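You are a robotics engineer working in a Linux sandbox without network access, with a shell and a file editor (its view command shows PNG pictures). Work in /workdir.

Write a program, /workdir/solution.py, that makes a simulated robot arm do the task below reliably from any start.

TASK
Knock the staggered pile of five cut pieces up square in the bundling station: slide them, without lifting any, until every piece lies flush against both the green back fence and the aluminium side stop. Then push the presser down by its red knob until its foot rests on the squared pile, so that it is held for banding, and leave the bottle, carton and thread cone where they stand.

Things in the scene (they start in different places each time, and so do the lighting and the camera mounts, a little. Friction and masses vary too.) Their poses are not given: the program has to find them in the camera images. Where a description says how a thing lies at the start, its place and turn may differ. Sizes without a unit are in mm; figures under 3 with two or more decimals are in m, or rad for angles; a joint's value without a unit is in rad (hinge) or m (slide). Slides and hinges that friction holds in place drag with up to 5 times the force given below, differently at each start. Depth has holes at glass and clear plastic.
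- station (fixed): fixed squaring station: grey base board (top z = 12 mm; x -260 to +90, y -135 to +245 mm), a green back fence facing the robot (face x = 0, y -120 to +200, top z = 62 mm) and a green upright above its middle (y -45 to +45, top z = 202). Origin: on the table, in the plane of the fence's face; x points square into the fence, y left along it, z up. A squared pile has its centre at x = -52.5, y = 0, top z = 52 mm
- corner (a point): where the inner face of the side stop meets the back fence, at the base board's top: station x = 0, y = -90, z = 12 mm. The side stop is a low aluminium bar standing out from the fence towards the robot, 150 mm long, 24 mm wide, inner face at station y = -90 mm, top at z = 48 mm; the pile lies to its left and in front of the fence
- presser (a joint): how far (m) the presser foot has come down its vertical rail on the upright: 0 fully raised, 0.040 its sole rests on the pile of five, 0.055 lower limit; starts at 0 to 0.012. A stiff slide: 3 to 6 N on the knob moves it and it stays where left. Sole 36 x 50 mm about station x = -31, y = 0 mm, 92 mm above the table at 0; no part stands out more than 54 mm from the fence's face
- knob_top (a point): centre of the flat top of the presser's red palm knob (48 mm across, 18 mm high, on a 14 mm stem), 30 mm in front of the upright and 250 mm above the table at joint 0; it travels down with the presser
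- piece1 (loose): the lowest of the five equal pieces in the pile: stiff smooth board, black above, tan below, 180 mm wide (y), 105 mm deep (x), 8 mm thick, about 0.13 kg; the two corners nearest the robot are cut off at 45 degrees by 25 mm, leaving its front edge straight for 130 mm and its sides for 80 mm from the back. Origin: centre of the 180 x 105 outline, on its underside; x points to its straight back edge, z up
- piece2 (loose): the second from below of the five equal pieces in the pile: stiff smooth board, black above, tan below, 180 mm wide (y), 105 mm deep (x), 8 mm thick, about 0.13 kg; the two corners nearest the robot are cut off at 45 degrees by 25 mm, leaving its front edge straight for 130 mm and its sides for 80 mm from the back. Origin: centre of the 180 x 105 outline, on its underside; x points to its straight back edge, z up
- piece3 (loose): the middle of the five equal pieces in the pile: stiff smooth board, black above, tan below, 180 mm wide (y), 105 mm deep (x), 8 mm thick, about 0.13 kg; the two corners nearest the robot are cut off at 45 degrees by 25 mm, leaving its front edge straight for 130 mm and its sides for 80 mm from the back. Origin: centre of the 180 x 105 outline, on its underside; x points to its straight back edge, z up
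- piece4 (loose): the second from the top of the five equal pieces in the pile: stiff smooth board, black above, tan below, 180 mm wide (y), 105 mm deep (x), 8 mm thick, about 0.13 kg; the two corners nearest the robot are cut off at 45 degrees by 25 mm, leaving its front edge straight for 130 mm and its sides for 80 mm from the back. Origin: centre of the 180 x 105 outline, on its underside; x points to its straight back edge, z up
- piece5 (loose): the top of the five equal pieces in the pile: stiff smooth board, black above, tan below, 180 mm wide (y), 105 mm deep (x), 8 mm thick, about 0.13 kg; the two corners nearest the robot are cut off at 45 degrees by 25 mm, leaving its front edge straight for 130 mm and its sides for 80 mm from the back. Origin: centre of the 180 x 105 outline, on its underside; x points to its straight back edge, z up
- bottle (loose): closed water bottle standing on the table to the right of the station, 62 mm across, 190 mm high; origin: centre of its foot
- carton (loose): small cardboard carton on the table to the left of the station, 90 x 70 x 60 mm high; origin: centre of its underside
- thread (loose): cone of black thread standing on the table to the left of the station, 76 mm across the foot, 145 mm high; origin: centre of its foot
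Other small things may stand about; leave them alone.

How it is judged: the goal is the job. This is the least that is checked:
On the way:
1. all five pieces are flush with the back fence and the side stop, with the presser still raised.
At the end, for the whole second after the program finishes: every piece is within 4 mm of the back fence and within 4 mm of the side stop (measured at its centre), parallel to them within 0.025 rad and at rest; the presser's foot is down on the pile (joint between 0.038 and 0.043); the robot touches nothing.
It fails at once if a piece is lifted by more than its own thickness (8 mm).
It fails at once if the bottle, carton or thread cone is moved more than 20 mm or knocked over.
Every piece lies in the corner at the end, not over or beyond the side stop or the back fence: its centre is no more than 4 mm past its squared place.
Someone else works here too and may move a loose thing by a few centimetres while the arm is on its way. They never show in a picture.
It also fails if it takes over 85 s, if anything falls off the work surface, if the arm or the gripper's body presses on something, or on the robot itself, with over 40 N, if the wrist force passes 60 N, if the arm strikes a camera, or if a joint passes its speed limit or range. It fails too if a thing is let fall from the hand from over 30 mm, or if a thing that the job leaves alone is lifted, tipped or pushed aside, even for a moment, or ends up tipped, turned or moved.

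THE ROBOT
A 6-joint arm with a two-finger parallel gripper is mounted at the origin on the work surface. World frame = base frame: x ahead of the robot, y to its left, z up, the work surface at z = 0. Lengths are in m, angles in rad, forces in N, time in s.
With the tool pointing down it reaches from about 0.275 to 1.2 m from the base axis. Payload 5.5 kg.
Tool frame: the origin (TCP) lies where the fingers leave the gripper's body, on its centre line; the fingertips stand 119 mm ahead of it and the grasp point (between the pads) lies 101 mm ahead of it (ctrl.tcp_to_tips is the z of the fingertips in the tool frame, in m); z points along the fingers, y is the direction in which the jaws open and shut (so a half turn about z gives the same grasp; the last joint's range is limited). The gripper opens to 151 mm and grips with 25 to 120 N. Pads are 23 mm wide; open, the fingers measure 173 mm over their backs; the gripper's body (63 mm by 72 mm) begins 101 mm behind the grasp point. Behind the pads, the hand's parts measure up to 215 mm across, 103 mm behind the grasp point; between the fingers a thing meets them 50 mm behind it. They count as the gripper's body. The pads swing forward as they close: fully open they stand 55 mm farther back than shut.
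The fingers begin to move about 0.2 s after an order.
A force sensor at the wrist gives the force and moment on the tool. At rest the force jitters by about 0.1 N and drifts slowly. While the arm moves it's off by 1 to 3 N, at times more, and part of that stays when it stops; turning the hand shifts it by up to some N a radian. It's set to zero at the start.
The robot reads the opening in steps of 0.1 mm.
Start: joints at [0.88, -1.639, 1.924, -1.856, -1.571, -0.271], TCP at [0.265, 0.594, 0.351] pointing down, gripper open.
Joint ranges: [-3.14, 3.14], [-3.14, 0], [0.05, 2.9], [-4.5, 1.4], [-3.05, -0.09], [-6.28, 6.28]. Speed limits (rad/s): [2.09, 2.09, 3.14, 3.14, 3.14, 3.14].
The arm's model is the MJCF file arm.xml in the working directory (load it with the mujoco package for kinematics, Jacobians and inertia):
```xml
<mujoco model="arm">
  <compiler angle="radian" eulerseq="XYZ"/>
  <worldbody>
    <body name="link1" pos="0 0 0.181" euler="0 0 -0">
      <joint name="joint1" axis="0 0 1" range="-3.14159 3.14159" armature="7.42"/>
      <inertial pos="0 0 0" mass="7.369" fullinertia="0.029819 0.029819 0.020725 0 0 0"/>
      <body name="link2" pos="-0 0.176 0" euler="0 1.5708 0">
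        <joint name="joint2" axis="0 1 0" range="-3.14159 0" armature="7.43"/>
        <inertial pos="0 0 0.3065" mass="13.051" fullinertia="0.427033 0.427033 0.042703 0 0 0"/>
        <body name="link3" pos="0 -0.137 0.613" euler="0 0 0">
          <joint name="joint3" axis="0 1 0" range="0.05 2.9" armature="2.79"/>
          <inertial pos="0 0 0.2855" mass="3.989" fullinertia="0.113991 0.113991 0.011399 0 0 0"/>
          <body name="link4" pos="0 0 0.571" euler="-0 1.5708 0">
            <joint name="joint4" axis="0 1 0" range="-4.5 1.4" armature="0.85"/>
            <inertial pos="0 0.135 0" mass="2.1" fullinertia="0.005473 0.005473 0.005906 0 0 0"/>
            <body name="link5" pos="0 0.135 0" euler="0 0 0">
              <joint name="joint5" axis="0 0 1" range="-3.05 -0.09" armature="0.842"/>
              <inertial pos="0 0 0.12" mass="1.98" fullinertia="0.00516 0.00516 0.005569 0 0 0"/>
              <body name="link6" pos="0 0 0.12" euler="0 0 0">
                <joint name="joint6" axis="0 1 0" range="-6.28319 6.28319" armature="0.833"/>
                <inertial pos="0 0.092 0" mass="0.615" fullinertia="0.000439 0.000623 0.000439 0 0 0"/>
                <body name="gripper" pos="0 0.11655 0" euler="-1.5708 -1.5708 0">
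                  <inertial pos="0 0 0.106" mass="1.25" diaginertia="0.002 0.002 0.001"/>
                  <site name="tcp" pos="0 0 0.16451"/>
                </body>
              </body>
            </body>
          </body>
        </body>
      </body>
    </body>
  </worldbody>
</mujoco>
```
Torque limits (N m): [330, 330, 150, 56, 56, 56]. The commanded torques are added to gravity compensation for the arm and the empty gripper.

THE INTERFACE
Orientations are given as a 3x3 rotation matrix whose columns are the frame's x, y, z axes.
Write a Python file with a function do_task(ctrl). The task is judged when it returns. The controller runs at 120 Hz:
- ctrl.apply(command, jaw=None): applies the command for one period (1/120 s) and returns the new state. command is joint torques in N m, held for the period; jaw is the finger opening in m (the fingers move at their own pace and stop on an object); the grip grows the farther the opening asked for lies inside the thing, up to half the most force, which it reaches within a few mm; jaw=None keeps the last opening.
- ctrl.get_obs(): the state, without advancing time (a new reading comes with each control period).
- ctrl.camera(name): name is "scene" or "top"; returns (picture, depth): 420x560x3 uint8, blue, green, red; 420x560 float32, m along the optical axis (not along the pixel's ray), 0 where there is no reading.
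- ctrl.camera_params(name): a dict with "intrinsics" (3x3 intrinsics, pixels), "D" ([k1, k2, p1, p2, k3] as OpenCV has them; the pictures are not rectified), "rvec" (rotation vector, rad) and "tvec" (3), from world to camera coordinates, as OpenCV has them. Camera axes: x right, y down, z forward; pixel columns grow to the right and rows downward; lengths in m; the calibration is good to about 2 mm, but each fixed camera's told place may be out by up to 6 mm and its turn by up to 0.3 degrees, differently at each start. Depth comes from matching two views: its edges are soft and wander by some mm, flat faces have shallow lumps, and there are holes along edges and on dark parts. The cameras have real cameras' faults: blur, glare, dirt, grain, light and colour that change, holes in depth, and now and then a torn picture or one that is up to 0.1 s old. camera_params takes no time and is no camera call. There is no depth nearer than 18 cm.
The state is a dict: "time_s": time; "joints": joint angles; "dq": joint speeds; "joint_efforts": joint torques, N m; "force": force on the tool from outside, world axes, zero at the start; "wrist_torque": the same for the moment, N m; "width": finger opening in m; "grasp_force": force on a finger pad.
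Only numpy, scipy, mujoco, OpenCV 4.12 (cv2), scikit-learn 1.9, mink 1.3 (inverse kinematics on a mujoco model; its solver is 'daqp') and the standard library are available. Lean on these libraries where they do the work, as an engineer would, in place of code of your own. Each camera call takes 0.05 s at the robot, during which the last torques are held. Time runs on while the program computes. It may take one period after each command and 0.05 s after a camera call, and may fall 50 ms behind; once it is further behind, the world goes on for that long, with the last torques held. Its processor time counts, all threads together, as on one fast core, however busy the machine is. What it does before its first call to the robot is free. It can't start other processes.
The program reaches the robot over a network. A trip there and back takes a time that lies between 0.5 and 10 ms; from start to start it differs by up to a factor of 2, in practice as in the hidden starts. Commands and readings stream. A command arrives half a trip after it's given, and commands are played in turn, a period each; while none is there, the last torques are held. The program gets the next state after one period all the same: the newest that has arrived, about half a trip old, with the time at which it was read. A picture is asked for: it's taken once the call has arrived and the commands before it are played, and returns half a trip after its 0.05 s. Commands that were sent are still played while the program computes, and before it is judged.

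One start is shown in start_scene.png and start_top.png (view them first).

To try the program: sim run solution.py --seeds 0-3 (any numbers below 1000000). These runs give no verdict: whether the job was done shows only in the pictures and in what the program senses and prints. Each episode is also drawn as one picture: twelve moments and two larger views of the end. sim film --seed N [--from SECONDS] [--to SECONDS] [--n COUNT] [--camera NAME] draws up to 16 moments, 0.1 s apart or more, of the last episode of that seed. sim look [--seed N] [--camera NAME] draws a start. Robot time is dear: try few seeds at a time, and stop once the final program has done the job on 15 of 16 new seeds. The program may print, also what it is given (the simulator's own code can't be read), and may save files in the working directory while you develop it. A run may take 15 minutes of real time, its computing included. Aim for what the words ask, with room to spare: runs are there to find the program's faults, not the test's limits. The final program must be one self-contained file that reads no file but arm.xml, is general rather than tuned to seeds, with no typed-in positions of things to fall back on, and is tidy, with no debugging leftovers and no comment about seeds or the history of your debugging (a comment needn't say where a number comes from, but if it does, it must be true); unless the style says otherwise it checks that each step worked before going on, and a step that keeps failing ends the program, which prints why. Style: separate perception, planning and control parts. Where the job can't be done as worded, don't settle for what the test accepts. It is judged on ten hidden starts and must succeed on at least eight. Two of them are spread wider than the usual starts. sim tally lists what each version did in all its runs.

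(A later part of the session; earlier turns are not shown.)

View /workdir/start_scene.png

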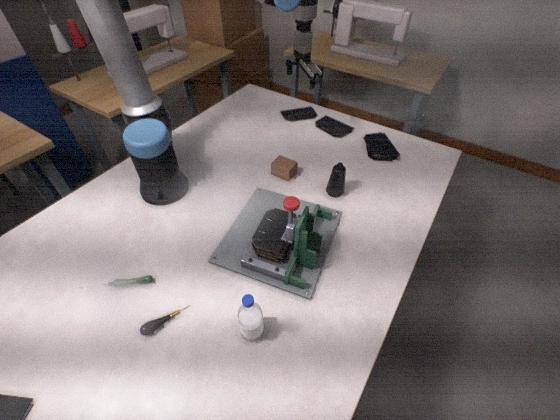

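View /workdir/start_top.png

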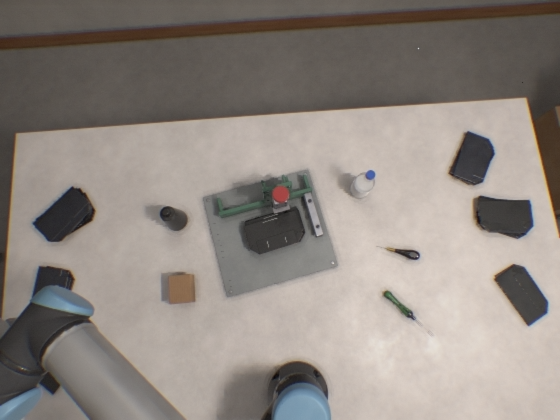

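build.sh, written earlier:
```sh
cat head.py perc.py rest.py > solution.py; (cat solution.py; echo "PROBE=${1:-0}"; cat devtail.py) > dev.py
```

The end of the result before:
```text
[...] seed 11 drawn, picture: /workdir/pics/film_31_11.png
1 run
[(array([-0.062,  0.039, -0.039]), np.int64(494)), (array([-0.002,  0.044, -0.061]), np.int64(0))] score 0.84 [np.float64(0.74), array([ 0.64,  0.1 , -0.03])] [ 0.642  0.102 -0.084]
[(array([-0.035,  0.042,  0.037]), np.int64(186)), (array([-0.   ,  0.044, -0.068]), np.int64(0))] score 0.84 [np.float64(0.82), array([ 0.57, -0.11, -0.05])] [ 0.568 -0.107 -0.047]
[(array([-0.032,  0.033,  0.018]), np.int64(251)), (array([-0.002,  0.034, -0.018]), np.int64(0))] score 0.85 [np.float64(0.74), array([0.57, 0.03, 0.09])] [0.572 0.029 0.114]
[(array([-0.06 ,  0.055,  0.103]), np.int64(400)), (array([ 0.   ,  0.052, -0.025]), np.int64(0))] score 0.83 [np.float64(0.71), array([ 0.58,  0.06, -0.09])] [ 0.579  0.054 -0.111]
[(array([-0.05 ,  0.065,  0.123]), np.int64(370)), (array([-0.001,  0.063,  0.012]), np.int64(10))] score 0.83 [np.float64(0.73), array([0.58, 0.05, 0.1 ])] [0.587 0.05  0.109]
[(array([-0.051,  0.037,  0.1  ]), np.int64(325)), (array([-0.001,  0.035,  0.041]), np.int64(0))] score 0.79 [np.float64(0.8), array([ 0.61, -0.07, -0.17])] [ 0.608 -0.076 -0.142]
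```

```bash
cd /workdir; sed -n '/^class Vision/,$p' solution.py; awk 'length>100' solution.py; wc -l solution.py
```

```text
class Vision:
    """Both cameras, locked on the station. grab(name, count) returns depth pictures."""

    def __init__(self, grab, camera_params):
        self.grab = grab
        depths = {name: grab(name, 7) for name in ("top", "scene")}
        self.cameras = {name: Camera(camera_params(name), depths[name]) for name in depths}
        for name, camera in self.cameras.items():
            score, rough = find_station(camera.points(depths[name]).reshape(-1, 3))
            if score > 0.5:
                break
        else:
            raise StepFailed("the station is not in the pictures")
        for name, camera in self.cameras.items():
            camera.lock_on_station(rough, depths[name])
        top, scene = (camera.station for camera in self.cameras.values())
        if np.any(abs(top - scene) > [0.03, 0.03, 0.05]):
            raise StepFailed(f"the cameras disagree about the station: {top} and {scene}")
        self.station = (top + scene) / 2

    def _view(self, name, count):
        return self.cameras[name].station_points(self.grab(name, count))

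    def pile_extent(self):
        return measure_extent([self._view(name, 3) for name in self.cameras])

    def pile_displacement(self):
        """By the scene camera, which still sees the pile when the hand is over the knob."""
        return measure_displacement(self.cameras["scene"], self._view("scene", 3))


# -------------------------------------------------------------------------------- planning

PAD_HALF_WIDTH = 0.0115
FINGER_LINK = 0.080      # the pads swing back on links of this length as the jaws open
TIP_CLEARANCE = 0.004    # over the board: the pads' sides then span all five pieces
HOVER_Z = 0.080          # fingertip height that clears pile, side stop and fence
TRAVEL_Z = 0.268         # fingertip height that clears the knob and everything on the table


@dataclass
class HandPose:
    """The downward hand: fingertip centre, heading of the tool's x axis and jaw opening."""
    tip: np.ndarray
    yaw: float
    jaw: float

    def at_height(self, z):
        return HandPose(np.r_[self.tip[:2], z], self.yaw, self.jaw)

    def shifted(self, offset):
        return HandPose(self.tip + offset, self.yaw, self.jaw)

    def towards(self, goal, phase):
        """The pose at a phase (0 to 1) of a straight minimum-jerk move to the goal."""
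        s = phase ** 3 * (10 - 15 * phase + 6 * phase ** 2)
        return HandPose(self.tip + s * (goal.tip - self.tip), self.yaw + s * (goal.yaw - self.yaw),
                        self.jaw + s * (goal.jaw - self.jaw))


@dataclass
class Stroke:
    """A straight push: where it starts (hovering), its direction and its expected length."""
    start: HandPose
    direction: np.ndarray
    length: float


class Planner:
    """Hand poses in the world, for a station whose pose the pushes refine."""

    def __init__(self, station):
        self.station = np.array(station)

    def _hand(self, x, y, z, yaw, jaw):
        return HandPose(from_frame(self.station, (x, y, z)), self.station[2] + yaw, jaw)

    def _direction(self, x, y):
        return rot_z(self.station[2]) @ (x, y, 0.0)

    def front_stroke(self, pile, margin):
        """Two spread fingers on the straight front edge, towards the back fence."""
        x = max(pile.front - margin - PAD_HALF_WIDTH, BOARD[0][0] + 0.005)
        return Stroke(self._hand(x, pile.middle, HOVER_Z, 0.0, 0.060), self._direction(1, 0),
                      -PIECE_DEPTH - PAD_HALF_WIDTH - x)

    def side_stroke(self, pile, margin):
        """Fingers astride the centre of mass on the left edge, towards the side stop."""
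        y = min(pile.left + margin + PAD_HALF_WIDTH, BOARD[1][1] - 0.005)
        return Stroke(self._hand(-0.051, y, HOVER_Z, np.pi / 2, 0.022), self._direction(0, -1),
                      y - PIECE_WIDTH / 2 - PAD_HALF_WIDTH)

    def correct(self, stroke, overrun):
        """Move the station estimate so that the stroke ends where the hand was stopped."""
        self.station[:2] += stroke.direction[:2] * overrun

    def corner_waypoint(self):
        """Between the two strokes, keeping the hand away from the presser."""
        return self._hand(-0.150, 0.140, HOVER_Z, np.pi / 4, 0.040)

    def over_knob(self):
        return self._hand(*KNOB_XY, TRAVEL_Z, 0.0, 0.0)


# --------------------------------------------------------------------------------- control

DT = 1 / 120
DOWN = np.array([0.0, 0.0, -1.0])
KP, KD, KI = 500.0, 38.0, 2500.0   # joint servo gains per unit of inertia
FEEL_SPEED = 0.015
BUMP_FORCE = 25.0
JOINT_SPEEDS = 0.7 * np.array([2.09, 2.09, 3.14, 3.14, 3.14, 3.14])


class Arm:
    """Joint-torque servo that follows a downward hand pose, freely or up to a contact force."""

    def __init__(self, ctrl):
        self.ctrl = ctrl
        self.model = mujoco.MjModel.from_xml_path("arm.xml")
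        self.data = mujoco.MjData(self.model)
        self.ik = mink.Configuration(self.model)
        self.ik_task = mink.FrameTask("tcp", "site", position_cost=1.0, orientation_cost=1.0)
        self.ik_limits = [mink.ConfigurationLimit(self.model)]
        self.inertia = np.zeros((6, 6))
        self.integral = np.zeros(6)
        self.speed = np.zeros(6)
        self.steady_torque = np.zeros(6)
        self.force = np.zeros(3)
        self.force_zero = np.zeros(3)
        self.tip_reach = ctrl.tcp_to_tips
        self._read(ctrl.get_obs())
        self.ik.update(self.obs["joints"])
        x_axis = self.data.site("tcp").xmat[::3]
        self.target = HandPose(self.tip(), np.arctan2(x_axis[1], x_axis[0]), self.obs["width"])

    def _read(self, obs):
        self.obs = obs
        self.force += 0.4 * (obs["force"] - self.force)
        self.data.qpos[:], self.data.qvel[:] = obs["joints"], obs["dq"]
        mujoco.mj_forward(self.model, self.data)

    def _reach(self, jaw):
        """From the TCP to the fingertips at a jaw opening."""
        return self.tip_reach - FINGER_LINK + np.sqrt(FINGER_LINK ** 2 - (jaw / 2) ** 2)

    def time(self):
        return self.obs["time_s"]

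    def tip(self):
        tcp = self.data.site("tcp")
        return tcp.xpos + tcp.xmat[2::3] * self._reach(self.obs["width"])

    def contact(self):
        return self.force - self.force_zero

    def _ik_step(self, pose):
        """Advance the joint reference to a nearby pose; returns the joint speeds this takes."""
        rotation = mink.SO3.from_matrix(rot_z(pose.yaw) @ np.diag([1.0, -1.0, -1.0]))
        tcp = pose.tip - DOWN * self._reach(pose.jaw)
        self.ik_task.set_target(mink.SE3.from_rotation_and_translation(rotation, tcp))
        speed = mink.solve_ik(self.ik, [self.ik_task], DT, "daqp", 1e-9, limits=self.ik_limits)
        self.ik.integrate_inplace(speed, DT)
        return speed

    def _duration(self, goal, speed, samples=12):
        """How long a move to the goal takes within the limits of hand, jaws and joints."""
        start, joints = self.target, self.ik.q
        steps = [self._ik_step(start.towards(goal, (i + 1) / samples)) * DT for i in range(samples)]
        self.ik.update(joints)
        distance = np.linalg.norm(goal.tip - start.tip)
        return max(0.25, distance / speed, 2.2 * np.sqrt(distance), abs(goal.jaw - start.jaw) / 0.1,
                   0.85 * np.sqrt(abs(goal.yaw - start.yaw)),
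                   samples * np.max(np.abs(steps) / JOINT_SPEEDS))

    def _servo(self, target, push_axis=None, force_cap=0.0):
        """One control period towards the target. Along a push axis the servo acts as a pure,
        capped force at the fingertips, so that a blocked hand does not also shove sideways."""
        self.target = target
        previous = self.ik.q
        speed = self._ik_step(target)
        acceleration = np.clip((speed - self.speed) / DT, -8.0, 8.0)
        self.speed = speed

        error = previous - self.obs["joints"]
        self.integral += error * DT
        mujoco.mj_fullM(self.model, self.data, self.inertia)
        acceleration += KP * error + KD * (speed - self.obs["dq"]) + KI * self.integral
        torque = self.inertia @ acceleration
        if push_axis is not None:
            jacobian = np.zeros((6, 6))
            mujoco.mj_jac(self.model, self.data, jacobian[:3], jacobian[3:], self.tip(),
                          self.model.body("gripper").id)
            row = push_axis @ jacobian[:3]
            slide = np.linalg.solve(jacobian, np.r_[push_axis, 0.0, 0.0, 0.0])
            along = row @ acceleration
            mass = 1 / (row @ np.linalg.solve(self.inertia, row))
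            torque += row * min(mass * along, force_cap) - self.inertia @ slide * along
        self.steady_torque += 0.05 * (torque - self.steady_torque)
        self._read(self.ctrl.apply(torque, target.jaw))

    def hold(self, seconds):
        for _ in range(round(seconds / DT)):
            self._servo(self.target)

    def tare(self):
        self.hold(0.15)
        self.force_zero = self.force.copy()

    def rest(self, seconds):
        """Settle, then leave a smoothed torque on the joints, fit to be held without servoing."""
        self.hold(seconds)
        self._read(self.ctrl.apply(self.steady_torque))

    def grab(self, camera, count):
        """Depth pictures, taken at rest."""
        self.rest(0.2)
        return [self.ctrl.camera(camera)[1] for _ in range(count)]

    def move(self, goal, speed=0.35, guarded=True):
        """A straight move that backs off and gives up if the hand bumps into something."""
        start, force_before = self.target, self.force.copy()
        count = round(self._duration(goal, speed) / DT)
        for i in range(count):
            self._servo(start.towards(goal, (i + 1) / count))
            if guarded and np.linalg.norm(self.force - force_before) > BUMP_FORCE:
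                self.relax()
                self.move(start, speed=0.1, guarded=False)
                raise StepFailed("the hand bumped into something")

    def push(self, direction, force, limit, fast=0.0, dwell=0.0):
        """Advance until the hand has met the force for the dwell (s), or has gone the limit.
        The first `fast` metres are taken faster. Returns whether the hand was stopped."""
        origin, speed, pressed = self.tip(), 0.0, 0.0
        deadline = self.time() + 3.0 + 3.0 * limit / FEEL_SPEED
        while self.time() < deadline:
            gone = (self.tip() - origin) @ direction
            resistance = -self.contact() @ direction
            if gone > limit:
                return False
            if np.linalg.norm(self.contact() + resistance * direction) > BUMP_FORCE:
                break
            pressed = pressed + DT if resistance > 0.85 * force else 0.0
            if pressed > dwell:
                return True
            hurry = 0.0 if pressed else np.clip(2.5 * (fast - gone), 0.0, 2 * FEEL_SPEED)
            wanted = FEEL_SPEED * (1 - resistance / force) + hurry
            speed += (wanted - speed) * DT / 0.08
            self._servo(self.target.shifted(direction * speed * DT), direction, force + 3.0)
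        self.relax()
        self.move(self.target.shifted(origin - self.target.tip), speed=0.1, guarded=False)
        raise StepFailed("the hand jammed during a push")

    def relax(self):
        """Stop pressing: stay where the hand actually is."""
        self.ik.update(self.obs["joints"])
        self.target = self.target.shifted(self.tip() - self.target.tip)
        self.integral[:] = 0.0
        self.speed = np.zeros(6)


# ------------------------------------------------------------------------------------ task

TOUCH_FORCE = 6.0
SQUARING_FORCE = 16.0
SEATING_FORCE = 14.0     # on the knob, over and above the slide's drag
PRESS_FORCE_LIMIT = 45.0
WIDE_MARGIN = 0.035      # between fingers and pile on coming down, while it is still staggered
NARROW_MARGIN = 0.015
REPEATABILITY = 0.001    # two pushes that end this close together have found the same stop
MAX_ROUNDS = 4
LAST_STEP_S = 77.0       # a step begun later could not end within the time allowed


class Job:
    def __init__(self, ctrl):
        self.arm = Arm(ctrl)
        self.vision = self.attempt("finding the station",
                                   lambda: Vision(self.arm.grab, ctrl.camera_params))
        self.planner = Planner(self.vision.station)
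        self.board_z = None      # the board's top as the fingertips felt it
        self.stop_felt = False   # whether a side push has fixed the side stop's place

    def report(self, message):
        print(f"{self.arm.time():5.1f} s  {message}")

    def attempt(self, what, step, tries=3):
        for _ in range(tries):
            if self.arm.time() > LAST_STEP_S:
                raise StepFailed(f"no time is left for {what}")
            try:
                return step()
            except StepFailed as failure:
                self.report(f"{what}: {failure}")
        raise StepFailed(f"{what} failed {tries} times")

    def travel(self, goal):
        """Up, across and down."""
        for pose in (self.arm.target.at_height(TRAVEL_Z), goal.at_height(TRAVEL_Z), goal):
            if np.linalg.norm(pose.tip - self.arm.target.tip) > 1e-4:
                self.arm.move(pose)

    def set_down(self, start):
        """Feel the way down to just over the board. The first time, touch it for its height."""
        arm = self.arm
        arm.move(start.at_height(PILE_TOP + 0.010))
        arm.tare()
        if self.board_z is None:
            drop = arm.tip()[2] - BOARD_TOP
            touched = arm.push(DOWN, TOUCH_FORCE, drop + 0.005, fast=drop - 0.005)
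            if touched and arm.tip()[2] < BOARD_TOP + 0.004:
                self.board_z = arm.tip()[2]
            clear = self.board_z is not None
        else:
            drop = arm.tip()[2] - self.board_z
            clear = not arm.push(DOWN, TOUCH_FORCE, drop - TIP_CLEARANCE - 0.002, fast=drop)
        arm.relax()
        if not clear:
            raise StepFailed(f"the fingertips came down to z = {arm.tip()[2]:.3f}, not the board")
        arm.move(start.at_height(self.board_z + TIP_CLEARANCE))

    def run_stroke(self, stroke):
        """Come down, push until the pile stops the hand, back off and rise to hover again.
        Returns how far beyond its planned end the stroke went."""
        arm = self.arm
        try:
            self.set_down(stroke.start)
            arm.tare()
            stopped = arm.push(stroke.direction, SQUARING_FORCE, stroke.length + 0.015,
                               fast=stroke.length - 0.008, dwell=0.3)
            length = (arm.tip() - stroke.start.tip) @ stroke.direction
            arm.relax()
            arm.move(arm.target.shifted(-0.020 * stroke.direction), guarded=False)
        except StepFailed:
            arm.move(arm.target.at_height(HOVER_Z), guarded=False)
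            raise
        arm.move(arm.target.at_height(HOVER_Z))
        overrun = length - stroke.length
        if not stopped or overrun < -0.015:
            raise StepFailed(f"the push ended {1e3 * overrun:+.0f} mm from its mark")
        self.planner.correct(stroke, overrun)
        return overrun

    def knock(self, plan_stroke, margin):
        """From hovering, look where the pile is now and push it home. Each retry starts wider."""
        margins = iter(margin + np.array([0.0, 0.025, 0.050]))
        return self.attempt("pushing the pile", lambda: self.run_stroke(
            plan_stroke(self.vision.pile_extent(), next(margins))))

    def square_pile(self):
        """Push from the front and from the side by turns until neither push gains any more.
        Left alone the pile can creep off the fence, so the last push is from the front."""
        arm, planner = self.arm, self.planner
        pile, margin = self.attempt("finding the pile", self.vision.pile_extent), WIDE_MARGIN
        self.travel(planner.front_stroke(pile, margin).start)
        self.knock(planner.front_stroke, margin)
        for _ in range(MAX_ROUNDS):
            arm.move(planner.corner_waypoint())
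            arm.move(planner.side_stroke(pile, margin).start)
            at_stop = self.knock(planner.side_stroke, margin)
            pile, margin = PileExtent(-PIECE_DEPTH, 0.0, PIECE_WIDTH / 2), NARROW_MARGIN
            arm.move(planner.corner_waypoint())
            arm.move(planner.front_stroke(pile, margin).start)
            at_fence = self.knock(planner.front_stroke, margin)
            self.report(f"pushes ended {1e3 * at_stop:+.1f} mm (side stop) and "
                        f"{1e3 * at_fence:+.1f} mm (fence) from their marks")
            if self.stop_felt and max(abs(at_stop), abs(at_fence)) < REPEATABILITY:
                return
            self.stop_felt = True
        raise StepFailed("the pushes keep ending in different places")

    def square_and_confirm(self):
        """Ends over the knob, with a last look in case the pile was moved meanwhile. The look
        is brief because the pile is free to creep until the foot holds it."""
        self.square_pile()
        self.travel(self.planner.over_knob())
        (dx, dy, turn), stray = self.vision.pile_displacement()
        message = (f"the pile is seen {1e3 * dx:+.0f}, {1e3 * dy:+.0f} mm and {turn:+.2f} rad "
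                   f"from the corner, with {stray} pixels outside its outline")
        if max(abs(dx), abs(dy)) > 0.009 or abs(turn) > 0.15 or stray > 25:
            raise StepFailed(message)
        self.report(message)

    def press(self):
        """Push the knob down until the foot stops, and check that it stopped on the pile."""
        arm = self.arm
        above = self.planner.over_knob()
        raised_z = KNOB_RAISED + self.board_z - BOARD_TOP
        arm.tare()
        nearly_down = arm.tip()[2] - (raised_z - PRESSER_STROKE + 0.003)
        stuck = arm.push(DOWN, PRESS_FORCE_LIMIT, nearly_down, fast=nearly_down, dwell=0.25)
        drag = arm.contact()[2]
        seating = min(drag + SEATING_FORCE, PRESS_FORCE_LIMIT)
        seated = not stuck and arm.push(DOWN, seating, 0.007, dwell=0.15)
        stroke = raised_z - arm.tip()[2]
        arm.relax()
        arm.move(above, guarded=False)
        message = f"the presser stands {1e3 * stroke:.1f} mm down; its drag was {drag:.0f} N"
        if not seated or abs(stroke - PRESSER_STROKE) > 0.002:
            raise StepFailed(message)
        self.report(message)

    def run(self):
        self.attempt("squaring the pile", self.square_and_confirm, tries=2)
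        self.attempt("pressing", self.press, tries=2)
        self.arm.rest(0.4)


def do_task(ctrl):
    try:
        Job(ctrl).run()
    except StepFailed as failure:
        print(f"Gave up: {failure}")
675 solution.py
```

```bash
cd /workdir; sed -i 's/^LAST_STEP_S = .*/LAST_STEP_S = 80.0       # no step is begun this close to the end of the time allowed/' rest.py; sh build.sh 0; sim run solution.py --seeds 100-107 --film
```

```text
seed 100: ran (47.03 s, 0.42 s of it while the program computed)
  peaks (forces smoothed over 0.04 s; joint_speed as a share of its limit): {'wrist_N': 23.47, 'joint_speed': 0.69}
  printed:
     26.5 s  pushes ended -1.7 mm (side stop) and +0.2 mm (fence) from their marks
     40.4 s  pushes ended +0.0 mm (side stop) and -0.0 mm (fence) from their marks
     42.3 s  the pile is seen -1, -0 mm and -0.01 rad from the corner, with 0 pixels outside its outline
     45.3 s  the presser stands 39.8 mm down; its drag was 10 N
seed 101: ran (49.36 s, 0.59 s of it while the program computed)
  peaks (forces smoothed over 0.04 s; joint_speed as a share of its limit): {'wrist_N': 24.26, 'joint_speed': 0.69}
  printed:
     29.0 s  pushes ended +1.8 mm (side stop) and -0.3 mm (fence) from their marks
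     42.6 s  pushes ended +0.1 mm (side stop) and +0.0 mm (fence) from their marks
     44.5 s  the pile is seen -2, +0 mm and +0.00 rad from the corner, with 0 pixels outside its outline
     47.6 s  the presser stands 39.8 mm down; its drag was 10 N
seed 102: ran (47.9 s, 0.5 s of it while the program computed)
  peaks (forces smoothed over 0.04 s; joint_speed as a share of its limit): {'wrist_N': 24.26, 'joint_speed': 0.71}
  printed:
     27.5 s  pushes ended -2.2 mm (side stop) and -0.1 mm (fence) from their marks
     41.2 s  pushes ended +0.0 mm (side stop) and +0.0 mm (fence) from their marks
     43.1 s  the pile is seen -3, +3 mm and +0.00 rad from the corner, with 0 pixels outside its outline
     46.2 s  the presser stands 39.8 mm down; its drag was 10 N
seed 103: ran (49.19 s, 0.57 s of it while the program computed)
  peaks (forces smoothed over 0.04 s; joint_speed as a share of its limit): {'wrist_N': 23.96, 'joint_speed': 0.68}
  printed:
     29.0 s  pushes ended +1.2 mm (side stop) and -0.0 mm (fence) from their marks
     42.6 s  pushes ended +0.0 mm (side stop) and -0.0 mm (fence) from their marks
     44.5 s  the pile is seen -1, +0 mm and +0.01 rad from the corner, with 0 pixels outside its outline
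     47.5 s  the presser stands 39.8 mm down; its drag was 10 N
seed 104: ran (48.33 s, 0.44 s of it while the program computed)
  peaks (forces smoothed over 0.04 s; joint_speed as a share of its limit): {'wrist_N': 24.54, 'joint_speed': 0.67}
  printed:
     27.9 s  pushes ended +2.1 mm (side stop) and -0.1 mm (fence) from their marks
     41.7 s  pushes ended -0.0 mm (side stop) and +0.1 mm (fence) from their marks
     43.5 s  the pile is seen -1, +1 mm and -0.02 rad from the corner, with 0 pixels outside its outline
     46.6 s  the presser stands 39.8 mm down; its drag was 9 N
seed 105: ran (47.68 s, 0.42 s of it while the program computed)
  peaks (forces smoothed over 0.04 s; joint_speed as a share of its limit): {'wrist_N': 23.83, 'joint_speed': 0.72}
  printed:
     27.3 s  pushes ended +0.1 mm (side stop) and +0.0 mm (fence) from their marks
     41.1 s  pushes ended -0.0 mm (side stop) and +0.0 mm (fence) from their marks
     42.9 s  the pile is seen -3, +0 mm and -0.00 rad from the corner, with 0 pixels outside its outline
     46.0 s  the presser stands 39.7 mm down; its drag was 10 N
seed 106: ran (47.14 s, 0.43 s of it while the program computed)
  peaks (forces smoothed over 0.04 s; joint_speed as a share of its limit): {'wrist_N': 24.5, 'joint_speed': 0.7}
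  printed:
     26.8 s  pushes ended -4.7 mm (side stop) and +0.0 mm (fence) from their marks
     40.5 s  pushes ended +0.0 mm (side stop) and -0.0 mm (fence) from their marks
     42.4 s  the pile is seen +0, -0 mm and -0.00 rad from the corner, with 0 pixels outside its outline
     45.4 s  the presser stands 39.8 mm down; its drag was 10 N
seed 107: ran (47.38 s, 0.53 s of it while the program computed)
  peaks (forces smoothed over 0.04 s; joint_speed as a share of its limit): {'wrist_N': 25.6, 'joint_speed': 0.69}
  printed:
     27.0 s  pushes ended -2.2 mm (side stop) and +0.0 mm (fence) from their marks
     40.7 s  pushes ended -0.0 mm (side stop) and -0.0 mm (fence) from their marks
     42.5 s  the pile is seen -2, -0 mm and +0.00 rad from the corner, with 0 pixels outside its outline
     45.7 s  the presser stands 39.7 mm down; its drag was 10 N
seed 100 drawn, picture: /workdir/pics/film_39_100.png
seed 101 drawn, picture: /workdir/pics/film_39_101.png
seed 102 drawn, picture: /workdir/pics/film_39_102.png
seed 103 drawn, picture: /workdir/pics/film_39_103.png
seed 104 drawn, picture: /workdir/pics/film_39_104.png
seed 105 drawn, picture: /workdir/pics/film_39_105.png
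seed 106 drawn, picture: /workdir/pics/film_39_106.png
seed 107 drawn, picture: /workdir/pics/film_39_107.png
8 run
```

```bash
cd /workdir; sim run solution.py --seeds 108-115 --film | grep -v drawn; python3 - <<'E'
import cv2,glob,numpy as np
o=[];t=[]
for s in range(100,116):
    a=cv2.imread(glob.glob(f'pics/film_*_{s}.png')[0])
    c=cv2.resize(a[820:1060,780:1020],(480,480),interpolation=cv2.INTER_CUBIC);c=(255*(c/255.)**.7).astype(np.uint8);cv2.putText(c,str(s),(5,20),0,.7,(0,0,255),2);o.append(c)
cv2.imwrite('v.png',np.vstack([np.hstack(o[i:i+4]) for i in range(0,16,4)]))
E
sim tally | tail -8
```

View /workdir/v.png

View /workdir/pics/film_39_103.png

```text
seed 108: ran (47.63 s, 0.46 s of it while the program computed)
  peaks (forces smoothed over 0.04 s; joint_speed as a share of its limit): {'wrist_N': 25.55, 'joint_speed': 0.7}
  printed:
     27.4 s  pushes ended -0.2 mm (side stop) and -0.0 mm (fence) from their marks
     41.0 s  pushes ended +0.1 mm (side stop) and +0.0 mm (fence) from their marks
     42.9 s  the pile is seen +0, +0 mm and +0.00 rad from the corner, with 0 pixels outside its outline
     45.9 s  the presser stands 39.8 mm down; its drag was 10 N
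seed 109: ran (47.32 s, 0.51 s of it while the program computed)
  peaks (forces smoothed over 0.04 s; joint_speed as a share of its limit): {'wrist_N': 23.41, 'joint_speed': 0.68}
  printed:
     27.0 s  pushes ended +0.2 mm (side stop) and -0.0 mm (fence) from their marks
     40.6 s  pushes ended -0.0 mm (side stop) and -0.0 mm (fence) from their marks
     42.5 s  the pile is seen -2, +1 mm and +0.02 rad from the corner, with 0 pixels outside its outline
     45.6 s  the presser stands 39.8 mm down; its drag was 9 N
seed 110: ran (49.3 s, 0.58 s of it while the program computed)
  peaks (forces smoothed over 0.04 s; joint_speed as a share of its limit): {'wrist_N': 24.14, 'joint_speed': 0.71}
  printed:
     28.9 s  pushes ended -0.2 mm (side stop) and +0.1 mm (fence) from their marks
     42.6 s  pushes ended +0.1 mm (side stop) and +0.0 mm (fence) from their marks
     44.4 s  the pile is seen -1, +2 mm and +0.01 rad from the corner, with 0 pixels outside its outline
     47.6 s  the presser stands 39.8 mm down; its drag was 10 N
seed 111: ran (47.68 s, 0.63 s of it while the program computed)
  peaks (forces smoothed over 0.04 s; joint_speed as a share of its limit): {'wrist_N': 23.59, 'joint_speed': 0.68}
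  printed:
     27.4 s  pushes ended -3.5 mm (side stop) and -0.1 mm (fence) from their marks
     41.0 s  pushes ended -0.0 mm (side stop) and +0.1 mm (fence) from their marks
     42.8 s  the pile is seen -1, -1 mm and +0.00 rad from the corner, with 0 pixels outside its outline
     46.0 s  the presser stands 39.8 mm down; its drag was 9 N
seed 112: ran (48.63 s, 0.53 s of it while the program computed)
  peaks (forces smoothed over 0.04 s; joint_speed as a share of its limit): {'wrist_N': 23.75, 'joint_speed': 0.67}
  printed:
     28.2 s  pushes ended +0.9 mm (side stop) and -0.0 mm (fence) from their marks
     41.9 s  pushes ended +0.1 mm (side stop) and -0.0 mm (fence) from their marks
     43.8 s  the pile is seen -1, -2 mm and +0.01 rad from the corner, with 0 pixels outside its outline
     46.9 s  the presser stands 39.7 mm down; its drag was 10 N
seed 113: ran (48.59 s, 0.47 s of it while the program computed)
  peaks (forces smoothed over 0.04 s; joint_speed as a share of its limit): {'wrist_N': 23.58, 'joint_speed': 0.7}
  printed:
     28.2 s  pushes ended +1.1 mm (side stop) and +0.1 mm (fence) from their marks
     41.9 s  pushes ended +0.1 mm (side stop) and +0.0 mm (fence) from their marks
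     43.8 s  the pile is seen -2, -0 mm and +0.02 rad from the corner, with 0 pixels outside its outline
     46.9 s  the presser stands 39.8 mm down; its drag was 9 N
seed 114: ran (48.28 s, 0.5 s of it while the program computed)
  peaks (forces smoothed over 0.04 s; joint_speed as a share of its limit): {'wrist_N': 21.89, 'joint_speed': 0.68}
  printed:
     28.1 s  pushes ended -1.0 mm (side stop) and -0.1 mm (fence) from their marks
     41.6 s  pushes ended +0.0 mm (side stop) and +0.0 mm (fence) from their marks
     43.5 s  the pile is seen -1, -1 mm and +0.03 rad from the corner, with 0 pixels outside its outline
     46.6 s  the presser stands 39.7 mm down; its drag was 8 N
seed 115: ran (47.8 s, 0.44 s of it while the program computed)
  peaks (forces smoothed over 0.04 s; joint_speed as a share of its limit): {'wrist_N': 24.31, 'joint_speed': 0.71}
  printed:
     27.6 s  pushes ended -0.8 mm (side stop) and -0.0 mm (fence) from their marks
     41.2 s  pushes ended -0.0 mm (side stop) and +0.0 mm (fence) from their marks
     43.0 s  the pile is seen -1, -1 mm and +0.04 rad from the corner, with 0 pixels outside its outline
     46.1 s  the presser stands 39.9 mm down; its drag was 10 N
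8 run
version 8, e1.py: 1 runs, on seeds 4; peak wrist force 91 N, highest fall 0 mm, largest shift of a thing to be left alone 0 mm
version 9, e1.py: 1 runs, on seeds 4; peak wrist force 60 N, highest fall 0 mm, largest shift of a thing to be left alone 0 mm
version 10, e1.py: 1 runs, on seeds 4; peak wrist force 27 N, highest fall 0 mm, largest shift of a thing to be left alone 0 mm
version 11, dev.py: 4 runs, on seeds 3-6; peak wrist force 24 N, highest fall 0 mm, largest shift of a thing to be left alone 0 mm
version 12, e1.py: 2 runs, on seeds 5-6; peak wrist force 24 N, highest fall 0 mm, largest shift of a thing to be left alone 0 mm
version 13, dev.py: 6 runs, on seeds 5-10; peak wrist force 25 N, highest fall 0 mm, largest shift of a thing to be left alone 0 mm
version 14, e1.py: 1 runs, on seeds 11; peak wrist force 24 N, highest fall 0 mm, largest shift of a thing to be left alone 0 mm
version 15, solution.py as it stands: 16 runs, on seeds 100-115; peak wrist force 26 N, highest fall 0 mm, largest shift of a thing to be left alone 0 mm
```

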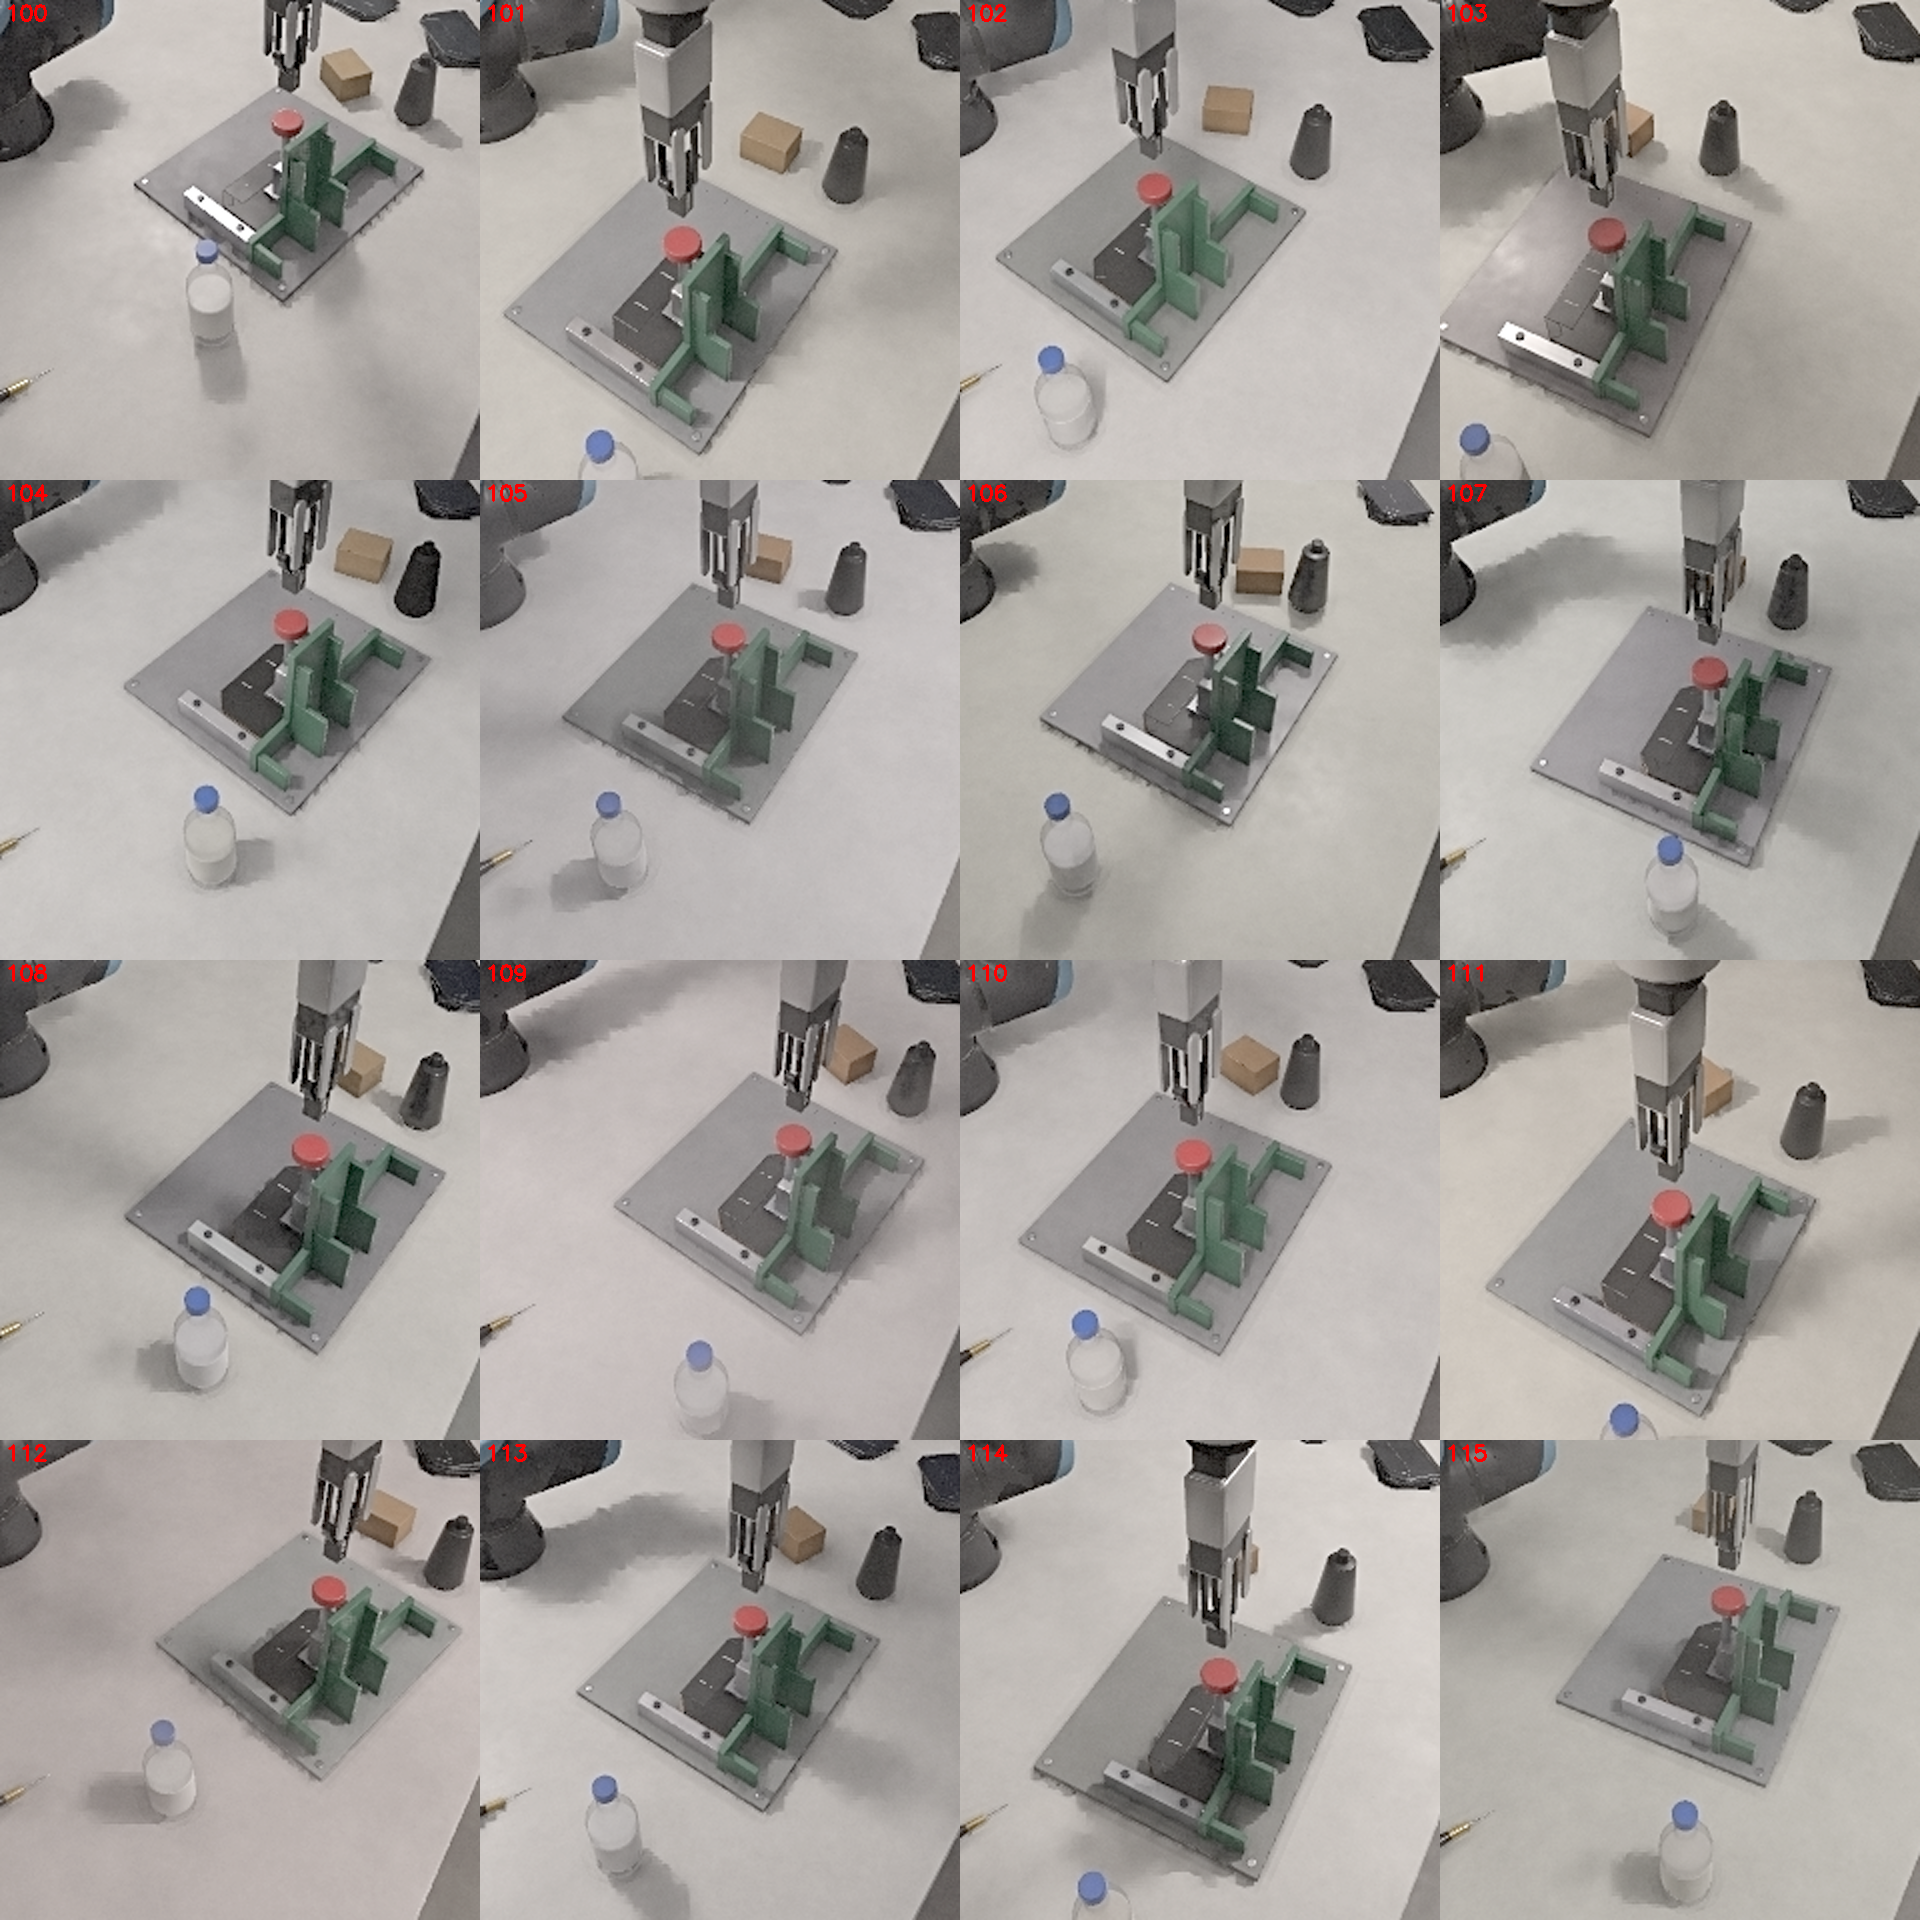

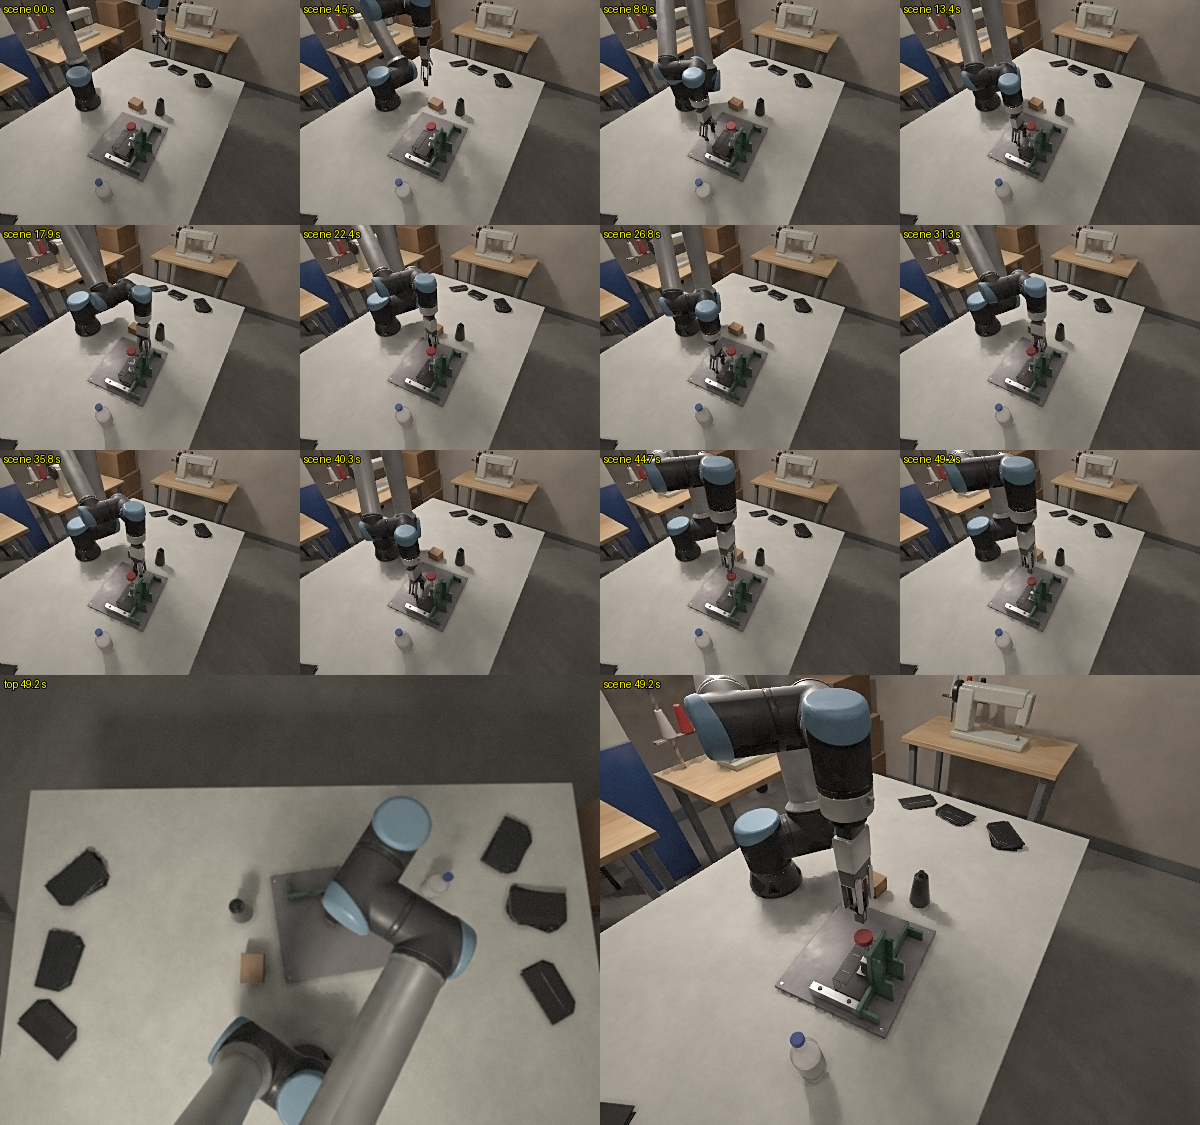

